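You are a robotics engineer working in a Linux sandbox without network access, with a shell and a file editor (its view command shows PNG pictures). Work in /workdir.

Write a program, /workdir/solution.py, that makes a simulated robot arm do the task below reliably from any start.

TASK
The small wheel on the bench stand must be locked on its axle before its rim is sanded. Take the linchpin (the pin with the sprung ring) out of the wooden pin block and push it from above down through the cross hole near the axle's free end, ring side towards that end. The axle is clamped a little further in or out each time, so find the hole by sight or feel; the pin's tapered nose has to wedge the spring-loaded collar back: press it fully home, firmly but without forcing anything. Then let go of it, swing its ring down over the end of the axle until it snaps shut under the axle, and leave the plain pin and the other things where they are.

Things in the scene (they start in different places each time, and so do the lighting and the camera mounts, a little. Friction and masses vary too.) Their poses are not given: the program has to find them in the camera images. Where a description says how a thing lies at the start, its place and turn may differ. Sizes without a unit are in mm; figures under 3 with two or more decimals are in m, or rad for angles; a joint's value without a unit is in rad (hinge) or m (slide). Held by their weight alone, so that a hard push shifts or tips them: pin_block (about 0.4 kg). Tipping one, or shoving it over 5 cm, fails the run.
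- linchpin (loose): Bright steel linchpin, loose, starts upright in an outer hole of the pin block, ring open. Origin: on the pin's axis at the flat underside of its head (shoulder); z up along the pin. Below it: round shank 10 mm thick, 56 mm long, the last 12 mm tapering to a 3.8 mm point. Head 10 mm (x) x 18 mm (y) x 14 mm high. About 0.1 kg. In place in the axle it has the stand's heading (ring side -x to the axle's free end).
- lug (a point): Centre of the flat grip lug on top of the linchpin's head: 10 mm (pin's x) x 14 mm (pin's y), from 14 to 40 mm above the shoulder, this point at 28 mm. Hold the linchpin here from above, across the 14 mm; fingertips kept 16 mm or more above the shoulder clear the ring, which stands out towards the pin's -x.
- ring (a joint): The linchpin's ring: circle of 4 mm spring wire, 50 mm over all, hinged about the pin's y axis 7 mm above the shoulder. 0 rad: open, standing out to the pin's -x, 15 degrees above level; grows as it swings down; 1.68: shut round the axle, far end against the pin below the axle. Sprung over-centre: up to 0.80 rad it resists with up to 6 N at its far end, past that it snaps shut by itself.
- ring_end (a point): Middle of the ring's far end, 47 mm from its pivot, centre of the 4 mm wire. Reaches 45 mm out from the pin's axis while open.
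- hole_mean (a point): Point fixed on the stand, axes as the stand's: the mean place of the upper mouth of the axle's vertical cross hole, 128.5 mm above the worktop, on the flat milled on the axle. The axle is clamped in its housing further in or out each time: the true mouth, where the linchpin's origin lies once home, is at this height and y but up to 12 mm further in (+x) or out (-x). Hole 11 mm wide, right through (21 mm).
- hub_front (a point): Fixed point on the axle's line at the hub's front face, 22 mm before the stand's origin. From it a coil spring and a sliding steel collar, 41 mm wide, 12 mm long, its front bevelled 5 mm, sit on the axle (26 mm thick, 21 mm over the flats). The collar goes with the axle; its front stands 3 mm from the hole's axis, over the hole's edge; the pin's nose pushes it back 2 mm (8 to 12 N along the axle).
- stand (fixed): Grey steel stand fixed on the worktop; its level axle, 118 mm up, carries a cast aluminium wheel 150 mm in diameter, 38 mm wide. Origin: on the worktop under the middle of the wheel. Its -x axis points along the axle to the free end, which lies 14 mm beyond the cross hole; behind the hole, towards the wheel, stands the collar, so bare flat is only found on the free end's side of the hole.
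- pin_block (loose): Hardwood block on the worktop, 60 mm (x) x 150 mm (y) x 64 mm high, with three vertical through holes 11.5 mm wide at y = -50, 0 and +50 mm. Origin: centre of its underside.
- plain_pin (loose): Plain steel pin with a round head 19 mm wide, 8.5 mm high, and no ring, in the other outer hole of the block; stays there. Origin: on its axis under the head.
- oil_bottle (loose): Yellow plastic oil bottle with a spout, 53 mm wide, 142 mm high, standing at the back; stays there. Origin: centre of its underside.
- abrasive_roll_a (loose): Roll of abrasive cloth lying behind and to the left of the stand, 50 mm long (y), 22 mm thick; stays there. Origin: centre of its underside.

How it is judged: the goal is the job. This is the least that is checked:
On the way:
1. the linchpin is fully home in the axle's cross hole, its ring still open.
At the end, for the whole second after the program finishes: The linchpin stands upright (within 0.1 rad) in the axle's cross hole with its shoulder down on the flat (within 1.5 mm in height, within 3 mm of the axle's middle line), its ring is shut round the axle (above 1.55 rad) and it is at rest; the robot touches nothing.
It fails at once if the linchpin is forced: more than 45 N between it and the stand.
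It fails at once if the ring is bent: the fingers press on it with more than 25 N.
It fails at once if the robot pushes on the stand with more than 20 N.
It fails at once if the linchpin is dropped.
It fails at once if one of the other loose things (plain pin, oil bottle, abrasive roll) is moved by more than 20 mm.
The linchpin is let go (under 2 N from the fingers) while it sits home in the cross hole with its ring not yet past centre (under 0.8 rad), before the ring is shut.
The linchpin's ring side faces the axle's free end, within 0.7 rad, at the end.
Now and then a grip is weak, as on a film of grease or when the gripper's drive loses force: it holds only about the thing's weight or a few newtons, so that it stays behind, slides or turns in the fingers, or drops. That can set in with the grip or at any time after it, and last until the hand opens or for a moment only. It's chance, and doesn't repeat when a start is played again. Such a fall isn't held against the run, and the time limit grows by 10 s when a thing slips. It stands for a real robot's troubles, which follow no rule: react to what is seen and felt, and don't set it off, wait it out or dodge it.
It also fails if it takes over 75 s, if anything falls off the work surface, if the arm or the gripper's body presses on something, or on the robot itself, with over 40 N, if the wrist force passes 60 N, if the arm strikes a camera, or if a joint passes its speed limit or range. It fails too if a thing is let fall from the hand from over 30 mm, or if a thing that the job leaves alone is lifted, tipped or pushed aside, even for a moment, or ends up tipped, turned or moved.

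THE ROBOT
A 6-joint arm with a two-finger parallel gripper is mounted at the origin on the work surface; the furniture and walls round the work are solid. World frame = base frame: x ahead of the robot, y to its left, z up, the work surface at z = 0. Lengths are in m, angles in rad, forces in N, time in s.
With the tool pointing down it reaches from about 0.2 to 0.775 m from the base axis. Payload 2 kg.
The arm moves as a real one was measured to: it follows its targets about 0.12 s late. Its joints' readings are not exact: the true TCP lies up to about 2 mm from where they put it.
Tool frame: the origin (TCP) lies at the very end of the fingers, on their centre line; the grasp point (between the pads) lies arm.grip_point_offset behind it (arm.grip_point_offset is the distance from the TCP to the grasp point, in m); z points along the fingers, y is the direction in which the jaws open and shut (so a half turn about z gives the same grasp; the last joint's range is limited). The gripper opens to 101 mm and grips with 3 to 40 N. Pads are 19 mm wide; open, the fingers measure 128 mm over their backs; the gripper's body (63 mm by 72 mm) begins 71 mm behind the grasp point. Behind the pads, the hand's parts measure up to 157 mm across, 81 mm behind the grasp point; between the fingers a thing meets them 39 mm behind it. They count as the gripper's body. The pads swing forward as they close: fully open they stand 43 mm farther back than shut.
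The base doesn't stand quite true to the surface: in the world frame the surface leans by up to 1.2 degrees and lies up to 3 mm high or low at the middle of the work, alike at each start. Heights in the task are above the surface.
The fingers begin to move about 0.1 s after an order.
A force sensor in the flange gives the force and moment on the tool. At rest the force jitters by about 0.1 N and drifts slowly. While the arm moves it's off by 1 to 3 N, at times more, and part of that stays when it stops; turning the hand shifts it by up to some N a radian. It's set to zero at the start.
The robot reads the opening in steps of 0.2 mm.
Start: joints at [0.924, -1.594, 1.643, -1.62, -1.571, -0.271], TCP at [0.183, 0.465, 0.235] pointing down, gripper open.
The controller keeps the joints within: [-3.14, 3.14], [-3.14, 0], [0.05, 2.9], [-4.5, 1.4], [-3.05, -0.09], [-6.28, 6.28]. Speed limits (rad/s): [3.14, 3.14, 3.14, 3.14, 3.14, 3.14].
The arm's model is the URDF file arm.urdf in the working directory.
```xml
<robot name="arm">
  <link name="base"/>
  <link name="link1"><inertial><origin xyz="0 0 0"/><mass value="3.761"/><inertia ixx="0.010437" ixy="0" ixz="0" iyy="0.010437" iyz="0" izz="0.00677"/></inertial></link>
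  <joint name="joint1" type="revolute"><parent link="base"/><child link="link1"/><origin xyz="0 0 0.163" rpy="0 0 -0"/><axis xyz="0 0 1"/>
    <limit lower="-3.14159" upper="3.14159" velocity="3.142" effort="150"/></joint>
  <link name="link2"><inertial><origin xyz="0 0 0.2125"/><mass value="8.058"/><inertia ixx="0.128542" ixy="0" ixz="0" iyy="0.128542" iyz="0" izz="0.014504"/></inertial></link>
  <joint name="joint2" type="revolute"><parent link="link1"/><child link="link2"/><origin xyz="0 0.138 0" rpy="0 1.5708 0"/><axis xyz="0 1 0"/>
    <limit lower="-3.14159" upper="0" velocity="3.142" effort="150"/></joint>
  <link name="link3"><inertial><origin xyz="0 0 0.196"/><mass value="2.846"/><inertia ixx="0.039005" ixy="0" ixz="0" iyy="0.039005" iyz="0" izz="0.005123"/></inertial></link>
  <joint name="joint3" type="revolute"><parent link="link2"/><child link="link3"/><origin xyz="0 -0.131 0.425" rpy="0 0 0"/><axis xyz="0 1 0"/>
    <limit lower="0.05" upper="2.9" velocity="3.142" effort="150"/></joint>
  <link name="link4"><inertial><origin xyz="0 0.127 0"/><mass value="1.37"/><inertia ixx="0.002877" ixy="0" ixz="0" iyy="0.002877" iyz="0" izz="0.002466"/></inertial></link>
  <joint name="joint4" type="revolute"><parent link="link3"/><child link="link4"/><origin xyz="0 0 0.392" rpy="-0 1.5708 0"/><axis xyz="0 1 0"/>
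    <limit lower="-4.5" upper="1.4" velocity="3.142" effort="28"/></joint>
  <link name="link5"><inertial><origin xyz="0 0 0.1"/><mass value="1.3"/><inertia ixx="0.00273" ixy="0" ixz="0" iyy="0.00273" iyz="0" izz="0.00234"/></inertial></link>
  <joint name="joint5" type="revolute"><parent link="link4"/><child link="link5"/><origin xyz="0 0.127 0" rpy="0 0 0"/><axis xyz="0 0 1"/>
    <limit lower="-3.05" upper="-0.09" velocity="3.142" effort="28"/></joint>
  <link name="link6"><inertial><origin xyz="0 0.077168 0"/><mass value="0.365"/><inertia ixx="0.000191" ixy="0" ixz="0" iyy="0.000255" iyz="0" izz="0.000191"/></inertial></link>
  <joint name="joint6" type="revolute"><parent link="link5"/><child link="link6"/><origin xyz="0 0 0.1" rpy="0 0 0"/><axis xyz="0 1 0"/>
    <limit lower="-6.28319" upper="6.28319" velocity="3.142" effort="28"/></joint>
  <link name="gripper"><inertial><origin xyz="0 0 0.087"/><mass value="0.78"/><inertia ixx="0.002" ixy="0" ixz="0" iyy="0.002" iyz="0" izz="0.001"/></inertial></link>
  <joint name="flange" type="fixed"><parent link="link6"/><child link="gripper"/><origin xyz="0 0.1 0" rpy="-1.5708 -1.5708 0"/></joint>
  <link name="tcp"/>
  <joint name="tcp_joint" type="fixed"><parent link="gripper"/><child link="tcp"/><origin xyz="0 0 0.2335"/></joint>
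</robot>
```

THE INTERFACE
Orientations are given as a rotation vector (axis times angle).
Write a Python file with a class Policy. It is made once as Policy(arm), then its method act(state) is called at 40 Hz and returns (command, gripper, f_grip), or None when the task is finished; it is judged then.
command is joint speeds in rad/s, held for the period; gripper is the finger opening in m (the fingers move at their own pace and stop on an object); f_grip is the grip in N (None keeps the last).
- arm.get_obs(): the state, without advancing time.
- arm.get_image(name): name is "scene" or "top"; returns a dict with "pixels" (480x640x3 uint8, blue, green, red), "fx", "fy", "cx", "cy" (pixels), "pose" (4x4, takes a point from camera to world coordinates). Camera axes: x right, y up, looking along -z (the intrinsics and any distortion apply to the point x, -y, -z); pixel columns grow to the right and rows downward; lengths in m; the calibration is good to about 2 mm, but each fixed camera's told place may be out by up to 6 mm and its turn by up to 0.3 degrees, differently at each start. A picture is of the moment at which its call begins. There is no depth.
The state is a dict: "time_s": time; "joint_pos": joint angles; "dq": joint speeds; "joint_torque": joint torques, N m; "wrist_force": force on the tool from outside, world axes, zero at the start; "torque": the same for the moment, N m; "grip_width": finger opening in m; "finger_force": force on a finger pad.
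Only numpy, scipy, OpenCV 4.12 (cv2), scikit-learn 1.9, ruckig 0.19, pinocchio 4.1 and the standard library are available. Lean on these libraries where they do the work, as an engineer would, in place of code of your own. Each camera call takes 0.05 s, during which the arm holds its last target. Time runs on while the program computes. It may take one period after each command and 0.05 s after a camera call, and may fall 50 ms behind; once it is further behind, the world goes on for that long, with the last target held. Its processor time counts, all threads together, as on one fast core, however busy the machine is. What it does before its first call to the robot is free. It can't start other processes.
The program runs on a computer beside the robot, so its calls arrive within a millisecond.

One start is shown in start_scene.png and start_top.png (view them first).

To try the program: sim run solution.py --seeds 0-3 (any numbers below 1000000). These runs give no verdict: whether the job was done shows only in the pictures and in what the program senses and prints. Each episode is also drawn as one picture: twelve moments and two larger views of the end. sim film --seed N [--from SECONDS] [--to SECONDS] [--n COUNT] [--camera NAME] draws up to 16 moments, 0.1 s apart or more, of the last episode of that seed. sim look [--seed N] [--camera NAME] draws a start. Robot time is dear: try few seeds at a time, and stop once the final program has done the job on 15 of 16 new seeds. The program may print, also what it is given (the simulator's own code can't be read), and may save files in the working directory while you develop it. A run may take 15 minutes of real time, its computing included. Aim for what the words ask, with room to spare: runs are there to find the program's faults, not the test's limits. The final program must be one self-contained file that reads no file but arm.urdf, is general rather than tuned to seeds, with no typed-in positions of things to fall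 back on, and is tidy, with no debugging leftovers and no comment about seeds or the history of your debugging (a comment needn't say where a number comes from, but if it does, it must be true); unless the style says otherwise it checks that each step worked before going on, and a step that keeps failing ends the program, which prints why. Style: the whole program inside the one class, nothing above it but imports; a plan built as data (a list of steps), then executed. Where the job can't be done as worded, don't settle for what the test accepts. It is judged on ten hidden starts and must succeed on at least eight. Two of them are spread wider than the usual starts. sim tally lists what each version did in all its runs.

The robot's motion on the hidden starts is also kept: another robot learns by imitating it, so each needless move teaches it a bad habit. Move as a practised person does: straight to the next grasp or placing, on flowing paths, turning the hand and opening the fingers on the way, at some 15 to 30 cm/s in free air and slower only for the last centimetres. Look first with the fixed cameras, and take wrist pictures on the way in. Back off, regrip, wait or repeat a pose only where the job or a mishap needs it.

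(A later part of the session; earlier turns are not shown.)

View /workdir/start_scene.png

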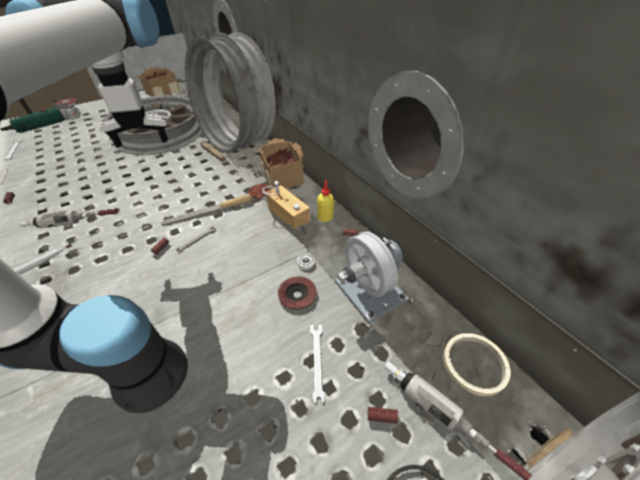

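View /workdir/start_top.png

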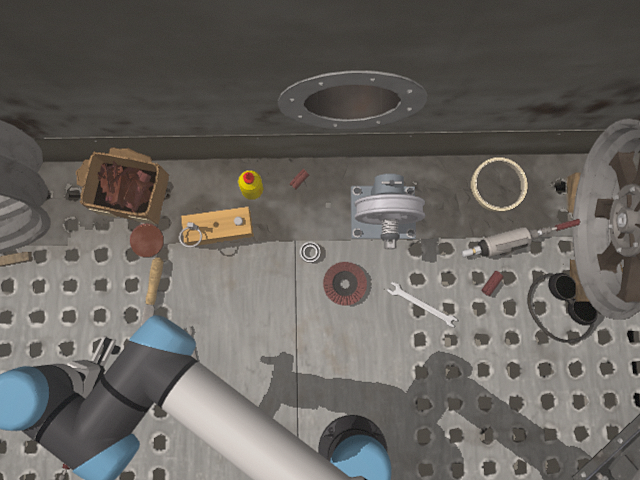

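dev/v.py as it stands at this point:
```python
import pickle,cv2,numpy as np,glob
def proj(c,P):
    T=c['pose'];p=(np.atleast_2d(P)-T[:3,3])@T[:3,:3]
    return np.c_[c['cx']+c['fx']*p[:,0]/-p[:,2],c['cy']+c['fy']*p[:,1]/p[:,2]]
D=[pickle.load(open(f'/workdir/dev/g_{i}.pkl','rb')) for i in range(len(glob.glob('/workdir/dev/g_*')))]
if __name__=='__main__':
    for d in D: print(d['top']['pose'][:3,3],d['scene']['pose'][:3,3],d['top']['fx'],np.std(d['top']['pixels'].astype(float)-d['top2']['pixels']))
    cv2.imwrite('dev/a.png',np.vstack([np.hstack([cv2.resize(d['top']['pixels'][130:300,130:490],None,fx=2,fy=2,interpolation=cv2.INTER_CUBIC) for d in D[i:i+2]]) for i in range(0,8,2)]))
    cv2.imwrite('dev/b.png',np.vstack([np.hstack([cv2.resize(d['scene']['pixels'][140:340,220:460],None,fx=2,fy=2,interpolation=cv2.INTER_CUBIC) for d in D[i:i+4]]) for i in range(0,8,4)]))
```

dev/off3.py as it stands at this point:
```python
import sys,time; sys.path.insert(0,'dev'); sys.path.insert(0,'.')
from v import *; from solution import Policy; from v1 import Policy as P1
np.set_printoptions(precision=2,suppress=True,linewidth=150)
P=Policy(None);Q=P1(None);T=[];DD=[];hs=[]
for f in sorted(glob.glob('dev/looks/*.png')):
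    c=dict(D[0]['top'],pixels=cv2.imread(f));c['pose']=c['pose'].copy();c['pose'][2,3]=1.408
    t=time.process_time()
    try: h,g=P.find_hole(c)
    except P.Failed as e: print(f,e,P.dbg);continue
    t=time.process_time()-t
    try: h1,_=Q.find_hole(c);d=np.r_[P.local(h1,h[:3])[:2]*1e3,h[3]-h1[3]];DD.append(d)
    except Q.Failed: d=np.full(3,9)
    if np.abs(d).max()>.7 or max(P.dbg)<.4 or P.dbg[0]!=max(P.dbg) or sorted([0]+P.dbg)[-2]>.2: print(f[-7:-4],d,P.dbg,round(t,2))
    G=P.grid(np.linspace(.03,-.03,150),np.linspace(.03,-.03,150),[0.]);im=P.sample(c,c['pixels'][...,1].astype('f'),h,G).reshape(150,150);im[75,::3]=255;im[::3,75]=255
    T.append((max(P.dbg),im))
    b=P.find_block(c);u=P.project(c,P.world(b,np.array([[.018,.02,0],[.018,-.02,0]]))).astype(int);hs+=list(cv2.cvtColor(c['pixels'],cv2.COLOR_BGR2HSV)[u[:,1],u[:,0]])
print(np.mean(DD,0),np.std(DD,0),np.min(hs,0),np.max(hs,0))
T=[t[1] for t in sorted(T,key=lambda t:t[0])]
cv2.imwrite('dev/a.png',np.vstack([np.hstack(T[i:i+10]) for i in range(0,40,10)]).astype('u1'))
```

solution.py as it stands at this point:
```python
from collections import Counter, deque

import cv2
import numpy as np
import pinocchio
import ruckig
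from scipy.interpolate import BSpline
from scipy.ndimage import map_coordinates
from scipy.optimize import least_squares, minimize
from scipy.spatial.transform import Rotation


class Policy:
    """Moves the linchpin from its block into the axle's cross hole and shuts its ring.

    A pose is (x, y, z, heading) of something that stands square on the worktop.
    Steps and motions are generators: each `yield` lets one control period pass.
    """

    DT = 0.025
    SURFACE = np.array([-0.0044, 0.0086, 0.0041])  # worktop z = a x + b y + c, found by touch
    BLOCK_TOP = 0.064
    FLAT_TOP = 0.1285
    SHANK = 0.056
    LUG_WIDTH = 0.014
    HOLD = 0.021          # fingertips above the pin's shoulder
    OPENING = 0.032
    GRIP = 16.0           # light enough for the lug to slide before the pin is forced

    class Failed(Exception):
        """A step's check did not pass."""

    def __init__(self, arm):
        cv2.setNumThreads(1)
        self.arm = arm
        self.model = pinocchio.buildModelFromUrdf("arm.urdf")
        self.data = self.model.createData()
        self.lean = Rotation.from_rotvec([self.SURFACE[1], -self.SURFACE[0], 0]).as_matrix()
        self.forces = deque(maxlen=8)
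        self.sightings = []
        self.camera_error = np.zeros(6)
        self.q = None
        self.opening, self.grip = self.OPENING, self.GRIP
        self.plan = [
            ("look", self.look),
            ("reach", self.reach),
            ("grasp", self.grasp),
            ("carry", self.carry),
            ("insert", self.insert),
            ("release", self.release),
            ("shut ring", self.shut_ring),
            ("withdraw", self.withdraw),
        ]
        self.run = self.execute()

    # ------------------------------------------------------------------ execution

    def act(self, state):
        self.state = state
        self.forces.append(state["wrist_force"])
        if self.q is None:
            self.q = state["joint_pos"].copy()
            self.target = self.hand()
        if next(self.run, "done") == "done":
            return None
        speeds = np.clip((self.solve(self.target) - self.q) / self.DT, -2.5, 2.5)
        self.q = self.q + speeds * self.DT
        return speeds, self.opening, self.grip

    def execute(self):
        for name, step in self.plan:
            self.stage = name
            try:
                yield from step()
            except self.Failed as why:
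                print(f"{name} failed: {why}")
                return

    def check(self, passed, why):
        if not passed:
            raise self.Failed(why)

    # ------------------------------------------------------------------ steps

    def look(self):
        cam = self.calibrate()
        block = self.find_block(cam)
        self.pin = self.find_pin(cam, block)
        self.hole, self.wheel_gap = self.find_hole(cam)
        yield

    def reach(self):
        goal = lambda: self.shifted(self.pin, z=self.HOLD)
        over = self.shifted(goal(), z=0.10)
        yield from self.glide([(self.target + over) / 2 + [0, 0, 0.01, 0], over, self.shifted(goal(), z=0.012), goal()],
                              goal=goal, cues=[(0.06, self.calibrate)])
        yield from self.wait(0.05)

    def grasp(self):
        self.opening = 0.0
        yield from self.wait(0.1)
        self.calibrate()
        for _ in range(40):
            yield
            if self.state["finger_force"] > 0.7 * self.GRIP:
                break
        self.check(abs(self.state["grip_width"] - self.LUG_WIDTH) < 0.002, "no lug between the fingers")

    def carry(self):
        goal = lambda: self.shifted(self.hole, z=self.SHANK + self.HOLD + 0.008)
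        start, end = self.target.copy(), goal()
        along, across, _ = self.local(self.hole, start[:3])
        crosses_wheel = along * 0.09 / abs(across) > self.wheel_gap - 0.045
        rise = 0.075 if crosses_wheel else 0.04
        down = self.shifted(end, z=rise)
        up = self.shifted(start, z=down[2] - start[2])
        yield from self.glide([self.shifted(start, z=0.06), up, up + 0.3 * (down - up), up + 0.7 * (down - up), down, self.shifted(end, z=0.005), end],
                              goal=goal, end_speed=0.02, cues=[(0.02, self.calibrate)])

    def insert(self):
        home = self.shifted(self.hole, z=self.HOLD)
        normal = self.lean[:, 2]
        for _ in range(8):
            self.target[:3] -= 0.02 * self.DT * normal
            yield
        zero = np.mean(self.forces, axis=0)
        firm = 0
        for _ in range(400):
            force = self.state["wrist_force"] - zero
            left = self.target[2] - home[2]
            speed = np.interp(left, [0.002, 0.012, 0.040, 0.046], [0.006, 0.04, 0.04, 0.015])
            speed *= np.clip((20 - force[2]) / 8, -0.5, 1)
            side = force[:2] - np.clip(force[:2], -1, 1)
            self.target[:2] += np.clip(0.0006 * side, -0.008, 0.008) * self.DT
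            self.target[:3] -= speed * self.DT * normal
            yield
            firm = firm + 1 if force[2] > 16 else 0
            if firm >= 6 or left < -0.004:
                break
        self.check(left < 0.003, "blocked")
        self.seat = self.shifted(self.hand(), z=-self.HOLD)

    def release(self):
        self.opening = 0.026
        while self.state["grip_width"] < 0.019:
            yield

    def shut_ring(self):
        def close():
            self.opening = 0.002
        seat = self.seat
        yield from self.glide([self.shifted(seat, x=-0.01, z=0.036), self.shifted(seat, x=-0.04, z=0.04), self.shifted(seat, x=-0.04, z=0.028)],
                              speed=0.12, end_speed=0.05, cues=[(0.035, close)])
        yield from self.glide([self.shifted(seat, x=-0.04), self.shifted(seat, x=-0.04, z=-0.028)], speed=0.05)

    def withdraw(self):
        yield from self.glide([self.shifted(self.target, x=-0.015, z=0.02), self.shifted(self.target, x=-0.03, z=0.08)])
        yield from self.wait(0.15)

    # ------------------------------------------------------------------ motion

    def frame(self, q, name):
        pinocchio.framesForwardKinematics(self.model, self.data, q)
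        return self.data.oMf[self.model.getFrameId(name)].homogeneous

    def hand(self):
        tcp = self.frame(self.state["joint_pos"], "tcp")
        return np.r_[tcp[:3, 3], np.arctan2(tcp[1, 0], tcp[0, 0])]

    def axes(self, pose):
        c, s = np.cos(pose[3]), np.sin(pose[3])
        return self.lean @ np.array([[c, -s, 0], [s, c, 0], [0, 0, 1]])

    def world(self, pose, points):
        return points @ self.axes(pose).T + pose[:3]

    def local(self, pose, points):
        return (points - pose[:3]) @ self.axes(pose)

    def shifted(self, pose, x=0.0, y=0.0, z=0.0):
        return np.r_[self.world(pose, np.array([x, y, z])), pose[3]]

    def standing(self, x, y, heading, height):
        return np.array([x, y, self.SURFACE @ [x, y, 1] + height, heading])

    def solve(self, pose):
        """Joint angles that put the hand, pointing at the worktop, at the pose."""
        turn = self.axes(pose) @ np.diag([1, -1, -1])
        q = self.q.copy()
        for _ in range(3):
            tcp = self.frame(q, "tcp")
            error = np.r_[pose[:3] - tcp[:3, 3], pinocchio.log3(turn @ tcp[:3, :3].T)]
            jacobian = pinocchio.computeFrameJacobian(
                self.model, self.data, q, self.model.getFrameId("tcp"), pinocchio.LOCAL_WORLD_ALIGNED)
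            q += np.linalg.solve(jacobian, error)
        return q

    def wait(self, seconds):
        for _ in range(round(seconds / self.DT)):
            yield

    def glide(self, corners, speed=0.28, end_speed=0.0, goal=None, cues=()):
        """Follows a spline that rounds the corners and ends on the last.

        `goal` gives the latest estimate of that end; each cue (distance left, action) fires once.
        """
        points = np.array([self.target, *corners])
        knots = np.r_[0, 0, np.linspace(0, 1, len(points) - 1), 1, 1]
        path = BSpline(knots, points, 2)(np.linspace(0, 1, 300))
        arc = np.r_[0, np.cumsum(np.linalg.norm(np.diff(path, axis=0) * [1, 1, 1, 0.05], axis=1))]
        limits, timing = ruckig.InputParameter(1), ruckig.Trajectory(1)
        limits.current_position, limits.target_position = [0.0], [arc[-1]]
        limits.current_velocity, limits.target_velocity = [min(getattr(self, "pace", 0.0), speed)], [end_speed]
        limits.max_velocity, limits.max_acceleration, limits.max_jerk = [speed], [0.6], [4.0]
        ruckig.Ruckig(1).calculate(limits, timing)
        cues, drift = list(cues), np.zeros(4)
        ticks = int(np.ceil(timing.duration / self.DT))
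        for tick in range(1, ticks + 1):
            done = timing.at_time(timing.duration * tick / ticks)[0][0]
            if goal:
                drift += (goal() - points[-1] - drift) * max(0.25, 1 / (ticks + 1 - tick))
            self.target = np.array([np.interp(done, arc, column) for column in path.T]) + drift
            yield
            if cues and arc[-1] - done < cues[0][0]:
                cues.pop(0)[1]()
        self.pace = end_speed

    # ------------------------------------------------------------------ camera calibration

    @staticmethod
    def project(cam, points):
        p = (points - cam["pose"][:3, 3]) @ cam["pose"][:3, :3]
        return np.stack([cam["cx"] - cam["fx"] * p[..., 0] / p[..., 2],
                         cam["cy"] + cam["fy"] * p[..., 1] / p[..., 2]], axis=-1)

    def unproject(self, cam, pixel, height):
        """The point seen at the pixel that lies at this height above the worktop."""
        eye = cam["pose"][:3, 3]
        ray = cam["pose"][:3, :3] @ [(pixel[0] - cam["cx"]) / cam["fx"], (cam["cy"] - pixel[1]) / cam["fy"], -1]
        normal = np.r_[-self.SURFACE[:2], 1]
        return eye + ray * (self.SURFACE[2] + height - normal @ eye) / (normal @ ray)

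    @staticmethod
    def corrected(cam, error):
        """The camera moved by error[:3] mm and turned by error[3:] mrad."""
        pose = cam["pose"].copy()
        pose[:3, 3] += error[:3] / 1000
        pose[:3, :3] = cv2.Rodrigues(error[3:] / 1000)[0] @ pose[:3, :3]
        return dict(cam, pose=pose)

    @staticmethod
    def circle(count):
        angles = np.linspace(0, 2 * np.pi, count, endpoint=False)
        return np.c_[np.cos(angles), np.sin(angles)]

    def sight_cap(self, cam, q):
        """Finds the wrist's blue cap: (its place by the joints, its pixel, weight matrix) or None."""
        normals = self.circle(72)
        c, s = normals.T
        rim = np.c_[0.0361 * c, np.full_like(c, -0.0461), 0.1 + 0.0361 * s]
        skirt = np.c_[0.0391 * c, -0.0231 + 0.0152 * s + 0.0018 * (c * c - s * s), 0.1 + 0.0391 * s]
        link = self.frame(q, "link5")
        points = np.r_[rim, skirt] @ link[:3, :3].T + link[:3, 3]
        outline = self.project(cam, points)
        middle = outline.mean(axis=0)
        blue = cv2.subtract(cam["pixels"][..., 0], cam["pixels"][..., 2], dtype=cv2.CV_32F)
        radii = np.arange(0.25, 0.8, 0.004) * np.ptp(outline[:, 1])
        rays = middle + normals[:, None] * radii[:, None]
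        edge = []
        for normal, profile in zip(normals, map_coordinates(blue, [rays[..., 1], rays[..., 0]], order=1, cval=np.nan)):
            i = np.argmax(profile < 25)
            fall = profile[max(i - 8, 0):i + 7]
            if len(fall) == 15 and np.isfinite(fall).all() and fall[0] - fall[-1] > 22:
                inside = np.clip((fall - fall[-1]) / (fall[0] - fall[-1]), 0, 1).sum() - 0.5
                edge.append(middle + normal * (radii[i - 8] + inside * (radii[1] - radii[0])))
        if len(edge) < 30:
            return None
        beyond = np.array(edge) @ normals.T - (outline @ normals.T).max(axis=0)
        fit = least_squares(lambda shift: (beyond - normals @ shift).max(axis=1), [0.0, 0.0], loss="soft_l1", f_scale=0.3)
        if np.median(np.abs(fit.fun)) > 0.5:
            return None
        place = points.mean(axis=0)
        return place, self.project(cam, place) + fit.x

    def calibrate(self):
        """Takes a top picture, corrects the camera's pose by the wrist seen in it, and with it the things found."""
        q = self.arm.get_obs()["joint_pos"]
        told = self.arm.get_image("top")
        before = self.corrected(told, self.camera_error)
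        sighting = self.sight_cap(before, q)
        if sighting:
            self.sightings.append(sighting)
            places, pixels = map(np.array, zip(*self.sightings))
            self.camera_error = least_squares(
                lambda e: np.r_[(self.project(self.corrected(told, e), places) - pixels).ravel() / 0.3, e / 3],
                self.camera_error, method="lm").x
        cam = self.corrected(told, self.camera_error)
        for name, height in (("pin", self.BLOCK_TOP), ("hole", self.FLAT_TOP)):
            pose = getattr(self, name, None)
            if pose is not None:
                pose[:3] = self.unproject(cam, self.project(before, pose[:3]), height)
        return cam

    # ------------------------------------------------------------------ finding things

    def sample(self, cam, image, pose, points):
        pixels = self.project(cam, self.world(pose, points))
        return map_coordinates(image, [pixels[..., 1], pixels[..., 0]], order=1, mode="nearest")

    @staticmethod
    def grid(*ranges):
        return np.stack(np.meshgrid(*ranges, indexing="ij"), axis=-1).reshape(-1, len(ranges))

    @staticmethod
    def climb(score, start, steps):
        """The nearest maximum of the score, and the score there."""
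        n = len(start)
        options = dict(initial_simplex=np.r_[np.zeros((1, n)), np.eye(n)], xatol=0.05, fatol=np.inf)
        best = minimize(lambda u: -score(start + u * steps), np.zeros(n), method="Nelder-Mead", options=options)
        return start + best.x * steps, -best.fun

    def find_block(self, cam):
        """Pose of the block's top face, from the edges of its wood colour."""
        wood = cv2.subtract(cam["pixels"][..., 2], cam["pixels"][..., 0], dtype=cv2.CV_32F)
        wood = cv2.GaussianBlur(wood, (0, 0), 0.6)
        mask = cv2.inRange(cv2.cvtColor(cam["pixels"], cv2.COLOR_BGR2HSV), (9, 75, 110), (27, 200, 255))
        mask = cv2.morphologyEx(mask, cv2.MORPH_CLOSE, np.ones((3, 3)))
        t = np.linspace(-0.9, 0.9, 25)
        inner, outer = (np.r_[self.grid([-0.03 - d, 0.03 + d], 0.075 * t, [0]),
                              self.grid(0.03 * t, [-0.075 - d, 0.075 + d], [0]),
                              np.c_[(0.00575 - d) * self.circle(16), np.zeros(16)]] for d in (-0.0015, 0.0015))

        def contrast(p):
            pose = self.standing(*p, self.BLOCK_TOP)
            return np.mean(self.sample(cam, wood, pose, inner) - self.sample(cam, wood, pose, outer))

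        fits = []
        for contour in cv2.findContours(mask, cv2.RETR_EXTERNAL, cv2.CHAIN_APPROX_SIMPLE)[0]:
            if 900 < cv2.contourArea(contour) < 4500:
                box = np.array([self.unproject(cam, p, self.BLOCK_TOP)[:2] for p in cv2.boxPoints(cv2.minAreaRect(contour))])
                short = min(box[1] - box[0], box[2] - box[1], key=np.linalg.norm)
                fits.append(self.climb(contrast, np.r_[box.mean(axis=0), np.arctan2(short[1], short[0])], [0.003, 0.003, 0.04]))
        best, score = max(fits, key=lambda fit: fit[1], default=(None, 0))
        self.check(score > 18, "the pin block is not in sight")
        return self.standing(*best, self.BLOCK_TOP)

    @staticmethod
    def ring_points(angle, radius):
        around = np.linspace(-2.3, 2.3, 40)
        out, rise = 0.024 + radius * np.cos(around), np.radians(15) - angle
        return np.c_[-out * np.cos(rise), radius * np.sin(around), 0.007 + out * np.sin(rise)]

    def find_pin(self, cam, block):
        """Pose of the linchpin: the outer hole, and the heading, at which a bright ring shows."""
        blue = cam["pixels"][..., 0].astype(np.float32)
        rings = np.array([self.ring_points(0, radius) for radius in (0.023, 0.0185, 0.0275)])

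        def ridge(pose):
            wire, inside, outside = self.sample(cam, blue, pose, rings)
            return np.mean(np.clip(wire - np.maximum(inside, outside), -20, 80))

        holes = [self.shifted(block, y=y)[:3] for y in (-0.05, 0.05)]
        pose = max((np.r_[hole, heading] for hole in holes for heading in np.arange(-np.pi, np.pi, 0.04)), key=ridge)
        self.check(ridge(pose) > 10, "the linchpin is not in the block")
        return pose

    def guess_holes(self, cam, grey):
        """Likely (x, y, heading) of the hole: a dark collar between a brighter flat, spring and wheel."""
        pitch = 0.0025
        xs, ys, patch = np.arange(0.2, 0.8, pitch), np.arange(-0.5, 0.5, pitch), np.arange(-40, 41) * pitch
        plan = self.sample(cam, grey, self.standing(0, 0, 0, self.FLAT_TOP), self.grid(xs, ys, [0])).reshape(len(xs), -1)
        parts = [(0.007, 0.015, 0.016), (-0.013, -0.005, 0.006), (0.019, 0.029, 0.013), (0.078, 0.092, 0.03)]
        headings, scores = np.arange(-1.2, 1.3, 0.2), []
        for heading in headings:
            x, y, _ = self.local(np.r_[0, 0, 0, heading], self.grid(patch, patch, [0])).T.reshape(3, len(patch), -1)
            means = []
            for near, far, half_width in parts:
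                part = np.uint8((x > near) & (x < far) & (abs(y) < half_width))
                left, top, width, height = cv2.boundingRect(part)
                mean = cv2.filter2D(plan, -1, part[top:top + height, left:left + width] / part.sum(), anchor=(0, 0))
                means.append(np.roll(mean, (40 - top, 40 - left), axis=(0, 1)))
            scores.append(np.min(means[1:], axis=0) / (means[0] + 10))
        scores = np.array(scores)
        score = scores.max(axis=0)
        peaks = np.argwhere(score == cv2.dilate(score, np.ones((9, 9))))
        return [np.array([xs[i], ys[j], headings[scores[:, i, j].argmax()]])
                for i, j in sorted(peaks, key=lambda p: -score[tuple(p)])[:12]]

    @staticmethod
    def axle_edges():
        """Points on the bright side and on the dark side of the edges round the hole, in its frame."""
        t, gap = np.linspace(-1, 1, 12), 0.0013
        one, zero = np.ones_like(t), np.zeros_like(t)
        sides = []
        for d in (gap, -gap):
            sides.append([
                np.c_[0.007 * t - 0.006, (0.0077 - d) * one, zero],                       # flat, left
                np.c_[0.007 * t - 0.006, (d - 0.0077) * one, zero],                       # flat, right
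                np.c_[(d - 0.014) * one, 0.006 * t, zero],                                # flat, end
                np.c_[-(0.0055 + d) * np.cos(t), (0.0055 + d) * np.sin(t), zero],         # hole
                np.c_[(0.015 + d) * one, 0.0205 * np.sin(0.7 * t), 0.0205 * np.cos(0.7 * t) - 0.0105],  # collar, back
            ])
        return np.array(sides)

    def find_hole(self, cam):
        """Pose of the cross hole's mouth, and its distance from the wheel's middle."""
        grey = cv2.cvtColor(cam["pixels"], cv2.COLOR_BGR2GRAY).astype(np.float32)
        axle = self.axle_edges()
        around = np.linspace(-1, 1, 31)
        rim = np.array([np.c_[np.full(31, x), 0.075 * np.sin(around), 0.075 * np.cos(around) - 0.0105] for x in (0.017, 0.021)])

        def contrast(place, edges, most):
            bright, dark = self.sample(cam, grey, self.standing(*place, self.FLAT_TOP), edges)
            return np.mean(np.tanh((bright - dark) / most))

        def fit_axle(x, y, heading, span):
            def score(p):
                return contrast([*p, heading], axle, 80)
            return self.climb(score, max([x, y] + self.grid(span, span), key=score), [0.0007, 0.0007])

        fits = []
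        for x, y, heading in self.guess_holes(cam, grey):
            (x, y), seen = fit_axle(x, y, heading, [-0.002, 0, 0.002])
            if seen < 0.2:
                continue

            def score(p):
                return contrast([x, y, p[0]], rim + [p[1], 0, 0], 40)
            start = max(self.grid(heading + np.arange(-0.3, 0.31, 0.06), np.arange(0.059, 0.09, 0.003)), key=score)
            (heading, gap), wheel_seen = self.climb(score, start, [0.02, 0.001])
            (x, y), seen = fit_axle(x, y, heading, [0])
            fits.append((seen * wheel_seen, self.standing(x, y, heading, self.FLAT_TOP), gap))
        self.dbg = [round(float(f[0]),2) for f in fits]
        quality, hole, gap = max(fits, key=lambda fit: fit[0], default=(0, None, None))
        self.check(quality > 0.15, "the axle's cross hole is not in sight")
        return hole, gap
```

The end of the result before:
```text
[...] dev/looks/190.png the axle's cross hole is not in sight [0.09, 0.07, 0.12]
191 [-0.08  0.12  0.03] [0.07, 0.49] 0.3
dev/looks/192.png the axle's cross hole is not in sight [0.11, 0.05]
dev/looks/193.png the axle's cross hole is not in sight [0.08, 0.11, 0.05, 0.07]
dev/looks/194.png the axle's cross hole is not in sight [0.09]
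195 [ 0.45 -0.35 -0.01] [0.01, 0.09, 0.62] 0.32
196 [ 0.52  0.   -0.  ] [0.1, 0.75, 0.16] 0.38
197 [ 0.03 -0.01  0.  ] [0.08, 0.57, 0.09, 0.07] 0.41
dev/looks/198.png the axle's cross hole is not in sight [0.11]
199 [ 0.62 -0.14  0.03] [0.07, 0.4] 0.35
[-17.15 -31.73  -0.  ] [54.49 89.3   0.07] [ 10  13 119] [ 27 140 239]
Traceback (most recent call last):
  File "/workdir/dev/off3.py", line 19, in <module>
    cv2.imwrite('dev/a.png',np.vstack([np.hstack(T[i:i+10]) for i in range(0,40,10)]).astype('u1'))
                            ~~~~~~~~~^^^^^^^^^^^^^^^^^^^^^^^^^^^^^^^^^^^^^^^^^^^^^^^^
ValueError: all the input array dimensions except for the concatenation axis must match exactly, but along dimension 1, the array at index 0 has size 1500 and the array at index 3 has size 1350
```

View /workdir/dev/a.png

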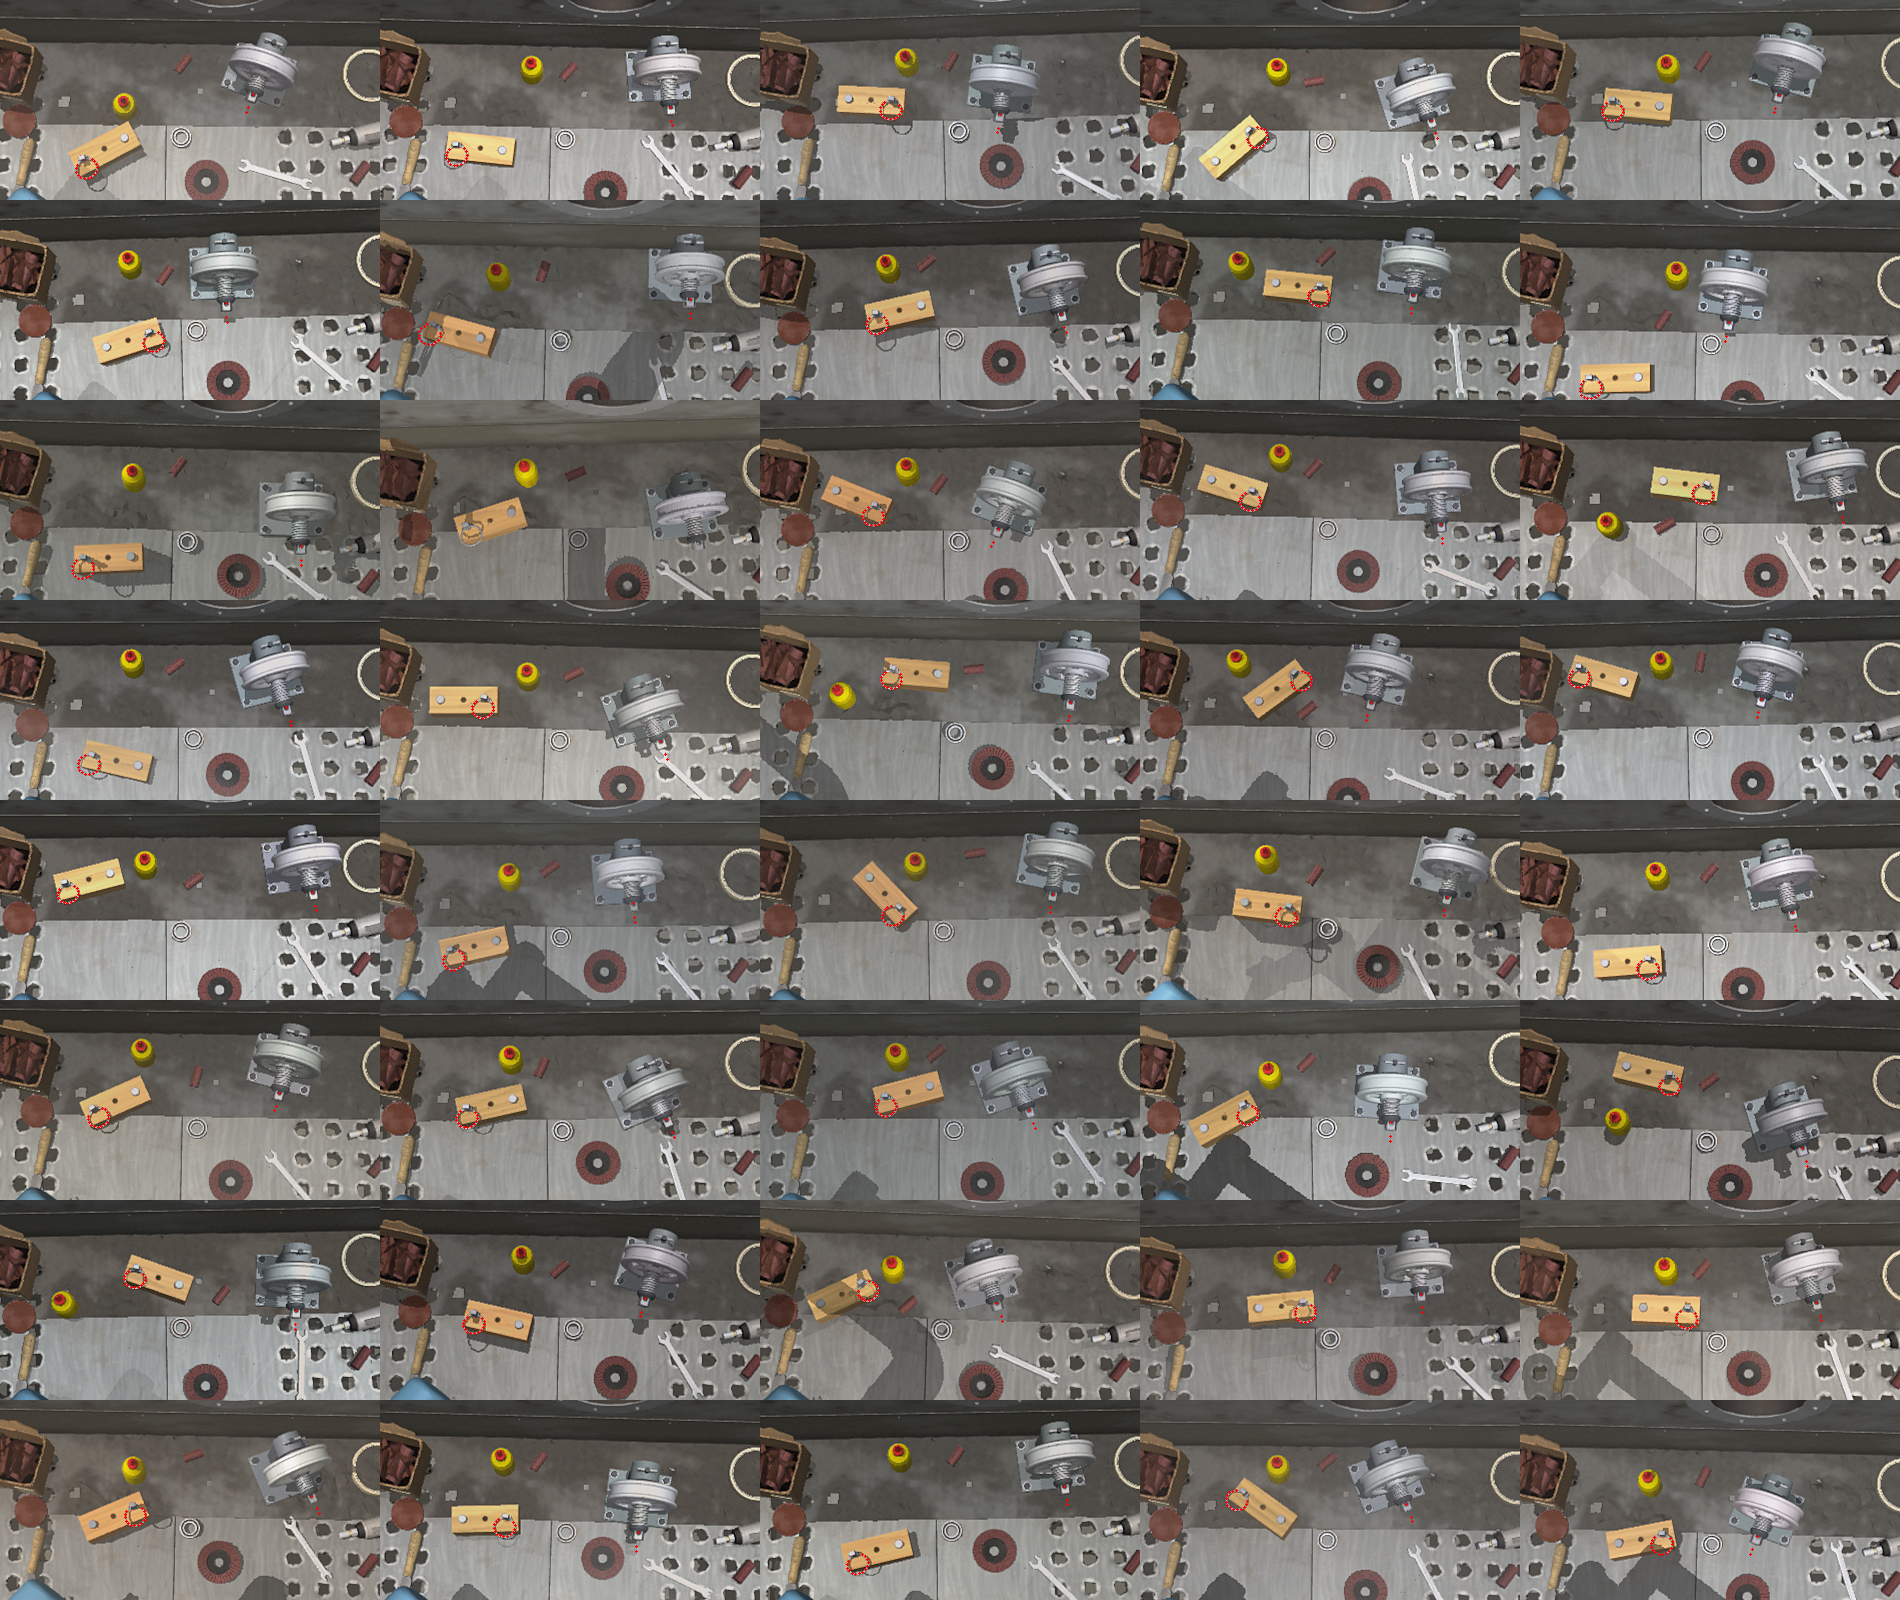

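```bash
cd /workdir; python - <<'E'
s=open('solution.py').read()
a=s.index("    def guess_holes");b=s.index("    @staticmethod\n    def axle_edges");c=s.index("    def find_hole")
s=s[:a]+'''    def guess_wheels(self, cam, grey):
        """Likely (x, y, heading) of the stand: its wheel's tread is a bright band with darker ground behind."""
        xs, ys, patch = np.arange(0.2, 0.84, 0.004), np.arange(-0.52, 0.52, 0.004), np.arange(-22, 23) * 0.004
        plan = self.sample(cam, grey, self.standing(0, 0, 0, 0.185), self.grid(xs, ys, [0])).reshape(len(xs), -1)
        headings, matches = np.arange(-1.2, 1.3, 0.15), []
        for heading in headings:
            x, y, _ = self.local(np.r_[0, 0, 0, heading], self.grid(patch, patch, [0])).T.reshape(3, len(patch), -1)
            tread = np.clip((0.021 - abs(x)) / 0.004, 0, 1) * np.clip((0.08 - abs(y)) / 0.03, 0, 1)
            mask = (x > -0.03) & (x < 0.04) & (abs(y) < 0.085)
            matches.append(cv2.matchTemplate(plan, np.float32(tread), cv2.TM_CCOEFF_NORMED, mask=np.float32(mask)))
        matches = np.nan_to_num(matches, posinf=0)
        match = matches.max(axis=0)
        peaks = np.argwhere(match == cv2.dilate(match, np.ones((9, 9))))
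        return [np.array([xs[i + 22], ys[j + 22], headings[matches[:, i, j].argmax()]])
                for i, j in sorted(peaks, key=lambda p: -match[tuple(p)])[:6]]

'''+s[b:c]+'''    def find_hole(self, cam):
        """Pose of the cross hole's mouth, and its distance from the wheel's middle."""
        grey = cv2.cvtColor(cam["pixels"], cv2.COLOR_BGR2GRAY).astype(np.float32)
        axle = self.axle_edges()
        around = np.linspace(-1, 1, 31)
        rim = np.array([np.c_[np.full(31, x), 0.075 * np.sin(around), 0.075 * np.cos(around) - 0.0105] for x in (0.017, 0.021)])

        def contrast(pose, edges, shifts):
            """How clearly the edges show, for each (x, y) shift of them in the pose's frame."""
            shifts = np.atleast_2d(shifts) @ np.eye(2, 3)
            bright, dark = self.sample(cam, grey, pose, edges[:, None] + shifts[:, None])
            return np.tanh((bright - dark) / 60).mean(axis=1)

        def slide(pose, edges, xs, ys):
            shifts = self.grid(xs, ys)
            shift, seen = self.climb(lambda s: contrast(pose, edges, s)[0], shifts[contrast(pose, edges, shifts).argmax()], [0.0007] * 2)
            return self.shifted(pose, *shift), seen

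        fits = []
        for guess in self.guess_wheels(cam, grey):
            hole, _ = slide(self.standing(*guess, self.FLAT_TOP), axle, np.arange(-0.096, -0.054, 0.002), np.arange(-0.026, 0.027, 0.002))
            gaps, headings = self.grid(np.arange(0.058, 0.092, 0.002), [0]), guess[2] + np.arange(-0.3, 0.31, 0.03)
            seen = np.array([contrast(np.r_[hole[:3], heading], rim, gaps) for heading in headings])
            i, j = np.unravel_index(seen.argmax(), seen.shape)
            (heading, gap), wheel_seen = self.climb(lambda p: contrast(np.r_[hole[:3], p[0]], rim, [p[1], 0])[0],
                                                    np.array([headings[i], gaps[j, 0]]), [0.015, 0.001])
            hole, axle_seen = slide(np.r_[hole[:3], heading], axle, [0], [0])
            fits.append((axle_seen * wheel_seen, hole, gap))
        self.dbg = [round(float(f[0]),2) for f in fits]
        quality, hole, gap = max(fits, key=lambda fit: fit[0])
        self.check(quality > 0.15, "the axle's cross hole is not in sight")
        return hole, gap
'''
s=s.replace("        return np.array(sides)\n","        return np.reshape(sides, (2, -1, 3))\n")
open('solution.py','w').write(s)
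E
python dev/off3.py
```

View /workdir/dev/a.png

```text
104 [ 0.79 -0.19 -0.  ] [0.58, 0.02, 0.01, 0.0, 0.2, 0.07] 0.36
106 [ 1.54 -0.39 -0.01] [0.54, 0.03, 0.01, 0.01, 0.01, 0.0] 0.35
109 [0.5  0.01 0.  ] [0.66, 0.01, 0.0, 0.01, 0.24, 0.21] 0.3
111 [9 9 9] [0.31, 0.01, 0.02, 0.01, 0.0, 0.02] 0.36
114 [ 0.73 -0.1   0.  ] [0.77, 0.16, 0.01, 0.0, 0.01, 0.09] 0.31
115 [0.62 0.03 0.01] [0.72, 0.01, 0.0, 0.18, 0.0, 0.23] 0.36
129 [ 0.4  -0.72 -0.  ] [0.47, 0.02, 0.01, 0.08, 0.1, 0.08] 0.36
137 [ 0.42 -0.06 -0.02] [0.75, 0.01, 0.1, 0.0, 0.09, 0.22] 0.36
140 [9 9 9] [0.21, 0.01, 0.01, 0.12, 0.06, 0.0] 0.35
144 [ 0.23 -0.2  -0.01] [0.68, 0.01, 0.0, 0.21, 0.1, 0.13] 0.3
151 [9 9 9] [0.04, 0.0, 0.3, 0.01, 0.0, 0.01] 0.29
155 [ 0.51 -0.31  0.  ] [0.6, 0.01, 0.26, 0.08, 0.0, 0.01] 0.31
162 [9 9 9] [0.3, 0.01, 0.12, 0.14, 0.0, 0.01] 0.29
168 [0.66 0.13 0.  ] [0.07, 0.68, 0.0, 0.01, 0.09, 0.05] 0.28
183 [ 0.42 -0.18  0.03] [0.37, 0.04, 0.1, 0.01, 0.0, 0.01] 0.31
184 [ 1.11 -0.31  0.01] [0.45, 0.01, 0.01, 0.0, 0.02, 0.01] 0.27
[ 0.3  -0.18  0.  ] [0.29 0.16 0.01] [ 10  13 119] [109 140 239]
```

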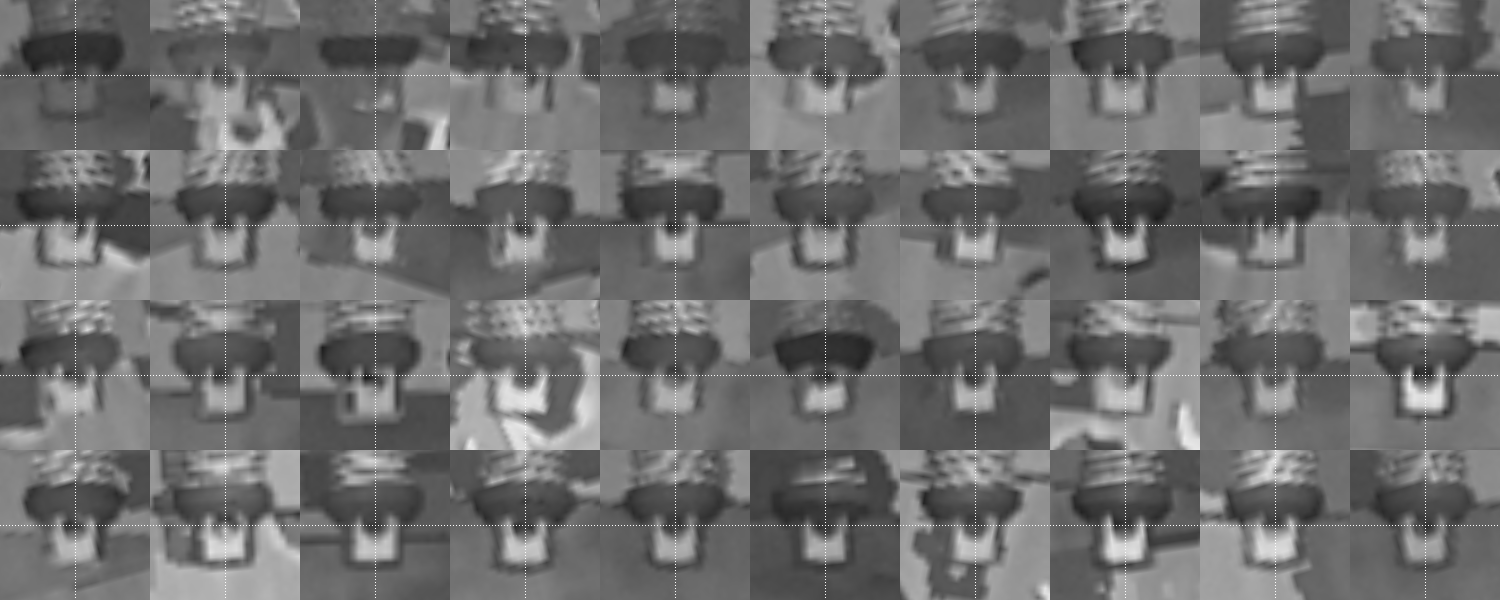

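```bash
cd /workdir; python - <<'E'
s=open('solution.py').read()
s=s.replace("""  # collar, back
""","""  # collar, back
                np.c_[0.0115 + 0.003 * t, (0.0205 + d) * one, -0.0105 * one],             # collar, left
                np.c_[0.0115 + 0.003 * t, -(0.0205 + d) * one, -0.0105 * one],            # collar, right
""")
s=s.replace("np.tanh((bright - dark) / 60)","np.tanh(4 * (bright - dark) / (bright + dark + 1))")
s=s.replace("return [np.array([xs[i + 22], ys[j + 22], headings[matches[:, i, j].argmax()]])","return [(np.array([xs[i + 22], ys[j + 22], headings[matches[:, i, j].argmax()]]), match[i, j])")
s=s.replace("for guess in self.guess","for guess, likeness in self.guess").replace("axle_seen * wheel_seen,","likeness * axle_seen * wheel_seen,").replace("quality > 0.15","quality > 0.1")
s=s.replace("(27, 200, 255)","(31, 190, 255)").replace("(9, 75, 110)","(8, 65, 90)")
open('solution.py','w').write(s)
E
sed -i 's/max(P.dbg)<.4/max(P.dbg)<.25/; s/\[-2\]>.2/[-2]>.1/; s/max()>.7/max()>.9/' dev/off3.py; python dev/off3.py; python - <<'E'
import sys; sys.path[:0]=['dev','.']
from v import *; from solution import Policy; from v1 import Policy as P1
P=Policy(None);Q=P1(None);r=[]
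for f in sorted(glob.glob('dev/looks/*.png')):
    c=dict(D[0]['top'],pixels=cv2.imread(f));c['pose']=c['pose'].copy();c['pose'][2,3]=1.408
    b=P.find_block(c);p=P.find_pin(c,b);q=Q.find_pin(c,Q.find_block(c))
    rings=np.array([P.ring_points(0,x) for x in (.023,.0185,.0275)])
    def ridge(pose):
        w,i,o=P.sample(c,c['pixels'][...,0].astype('f'),pose,rings);return np.clip(w-np.maximum(i,o),-20,80).mean()
    oth=np.r_[2*b[:3]-p[:3]]
    r.append((np.abs(p-q)[:2].max()*1e3,ridge(p),max(ridge(np.r_[oth,h]) for h in np.arange(-3.1,3.1,.05)),abs((p[3]-b[3]+1.57)%np.pi-1.57)))
r=np.array(r);print(r.min(0),r.max(0),np.sort(r[:,1])[:8])
E
```

View /workdir/dev/a.png

```text
Traceback (most recent call last):
  File "/workdir/dev/off3.py", line 16, in <module>
    b=P.find_block(c);u=P.project(c,P.world(b,np.array([[.018,.02,0],[.018,-.02,0]]))).astype(int);hs+=list(cv2.cvtColor(c['pixels'],cv2.COLOR_BGR2HSV)[u[:,1],u[:,0]])
  File "/workdir/solution.py", line 344, in find_block
    self.check(score > 18, "the pin block is not in sight")
    ~~~~~~~~~~^^^^^^^^^^^^^^^^^^^^^^^^^^^^^^^^^^^^^^^^^^^^^
  File "/workdir/solution.py", line 81, in check
    raise self.Failed(why)
solution.Policy.Failed: the pin block is not in sight
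Traceback (most recent call last):
  File "<stdin>", line 6, in <module>
  File "/workdir/solution.py", line 344, in find_block
    self.check(score > 18, "the pin block is not in sight")
    ~~~~~~~~~~^^^^^^^^^^^^^^^^^^^^^^^^^^^^^^^^^^^^^^^^^^^^^
  File "/workdir/solution.py", line 81, in check
    raise self.Failed(why)
solution.Policy.Failed: the pin block is not in sight
```

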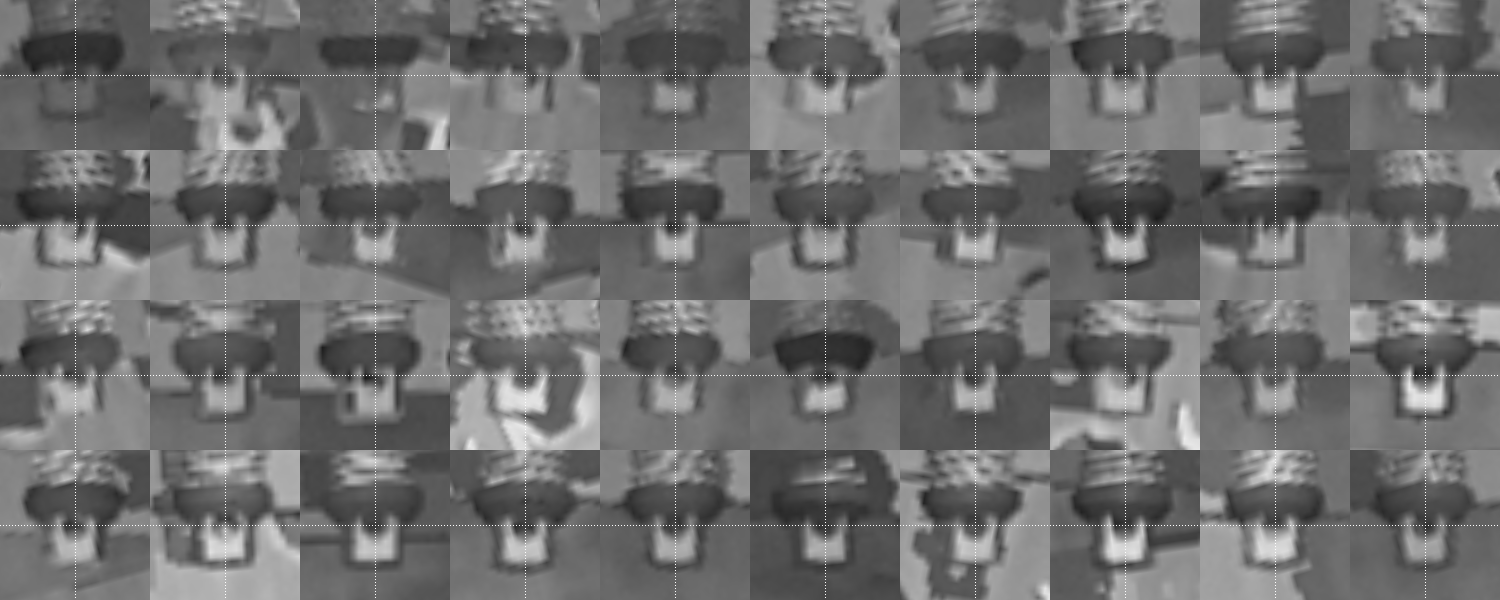

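```bash
cd /workdir; python - <<'E'
s=open('solution.py').read()
a=s.index("        mask = cv2.inRange(cv2.cvtColor");b=s.index("        t = np.linspace(-0.9")
s=s[:a]+'''        hsv = cv2.cvtColor(cam["pixels"], cv2.COLOR_BGR2HSV)
        masks = [cv2.morphologyEx(cv2.inRange(hsv, (9, 70, value), (31, 190, 255)), cv2.MORPH_CLOSE, np.ones((3, 3)))
                 for value in (90, 115, 150)]
'''+s[b:]
s=s.replace("for contour in cv2.findContours(mask, cv2.RETR_EXTERNAL, cv2.CHAIN_APPROX_SIMPLE)[0]:","for contour in (c for mask in masks for c in cv2.findContours(mask, cv2.RETR_EXTERNAL, cv2.CHAIN_APPROX_SIMPLE)[0]):")
open('solution.py','w').write(s)
E
cat > dev/off4.py <<'E'
import sys; sys.path[:0]=['dev','.']
from v import *; from solution import Policy; from v1 import Policy as P1
P=Policy(None);Q=P1(None);r=[]
for f in sorted(glob.glob('dev/looks/*.png')):
    c=dict(D[0]['top'],pixels=cv2.imread(f));c['pose']=c['pose'].copy();c['pose'][2,3]=1.408
    b=P.find_block(c);p=P.find_pin(c,b);q=Q.find_pin(c,Q.find_block(c))
    rings=np.array([P.ring_points(0,x) for x in (.023,.0185,.0275)])
    def ridge(pose):
        w,i,o=P.sample(c,c['pixels'][...,0].astype('f'),pose,rings);return np.clip(w-np.maximum(i,o),-20,80).mean()
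    oth=np.r_[2*b[:3]-p[:3]]
    r.append((np.abs(p-q)[:2].max()*1e3,ridge(p),max(ridge(np.r_[oth,h]) for h in np.arange(-3.1,3.1,.05)),abs((p[3]-b[3]+1.57)%np.pi-1.57)))
r=np.array(r);print(r.min(0),r.max(0),np.sort(r[:,1])[:8],np.argsort(r[:,1])[:8]+100)
E
python dev/off3.py; python dev/off4.py
```

```text
106 [ 1.54 -0.34 -0.01] [0.43, 0.01, 0.01, 0.01, 0.01, 0.0] 0.3
111 [9 9 9] [0.28, 0.01, 0.02, 0.01, 0.0, 0.01] 0.47
140 [9 9 9] [0.27, 0.01, 0.01, 0.08, 0.06, 0.0] 0.42
146 [ 0.06 -0.15  0.01] [0.36, 0.01, 0.04, 0.09, 0.11, 0.06] 0.46
151 [9 9 9] [0.03, 0.0, 0.2, 0.01, 0.0, 0.01] 0.3
155 [ 0.45 -0.17  0.  ] [0.44, 0.0, 0.12, 0.06, 0.01, 0.01] 0.33
162 [9 9 9] [0.28, 0.01, 0.05, 0.08, 0.0, 0.01] 0.43
168 [0.3  0.09 0.  ] [0.03, 0.41, 0.01, 0.01, 0.08, 0.03] 0.31
184 [ 1.2  -0.49  0.01] [0.36, 0.01, 0.01, 0.0, 0.01, 0.01] 0.31
[ 0.21 -0.2  -0.  ] [0.3  0.21 0.02] [ 10  13 119] [109 140 239]
[ 0.00000000e+00  2.07243671e+01 -2.79032993e+00  1.43524791e-04] [ 0.15060802 79.26474762  3.58849406  0.34862953] [20.72436714 21.29590225 32.90909958 33.31279373 34.63231277 36.43082428
 37.03688812 38.23268509] [115 106 184 185 111 144 199 154]
```

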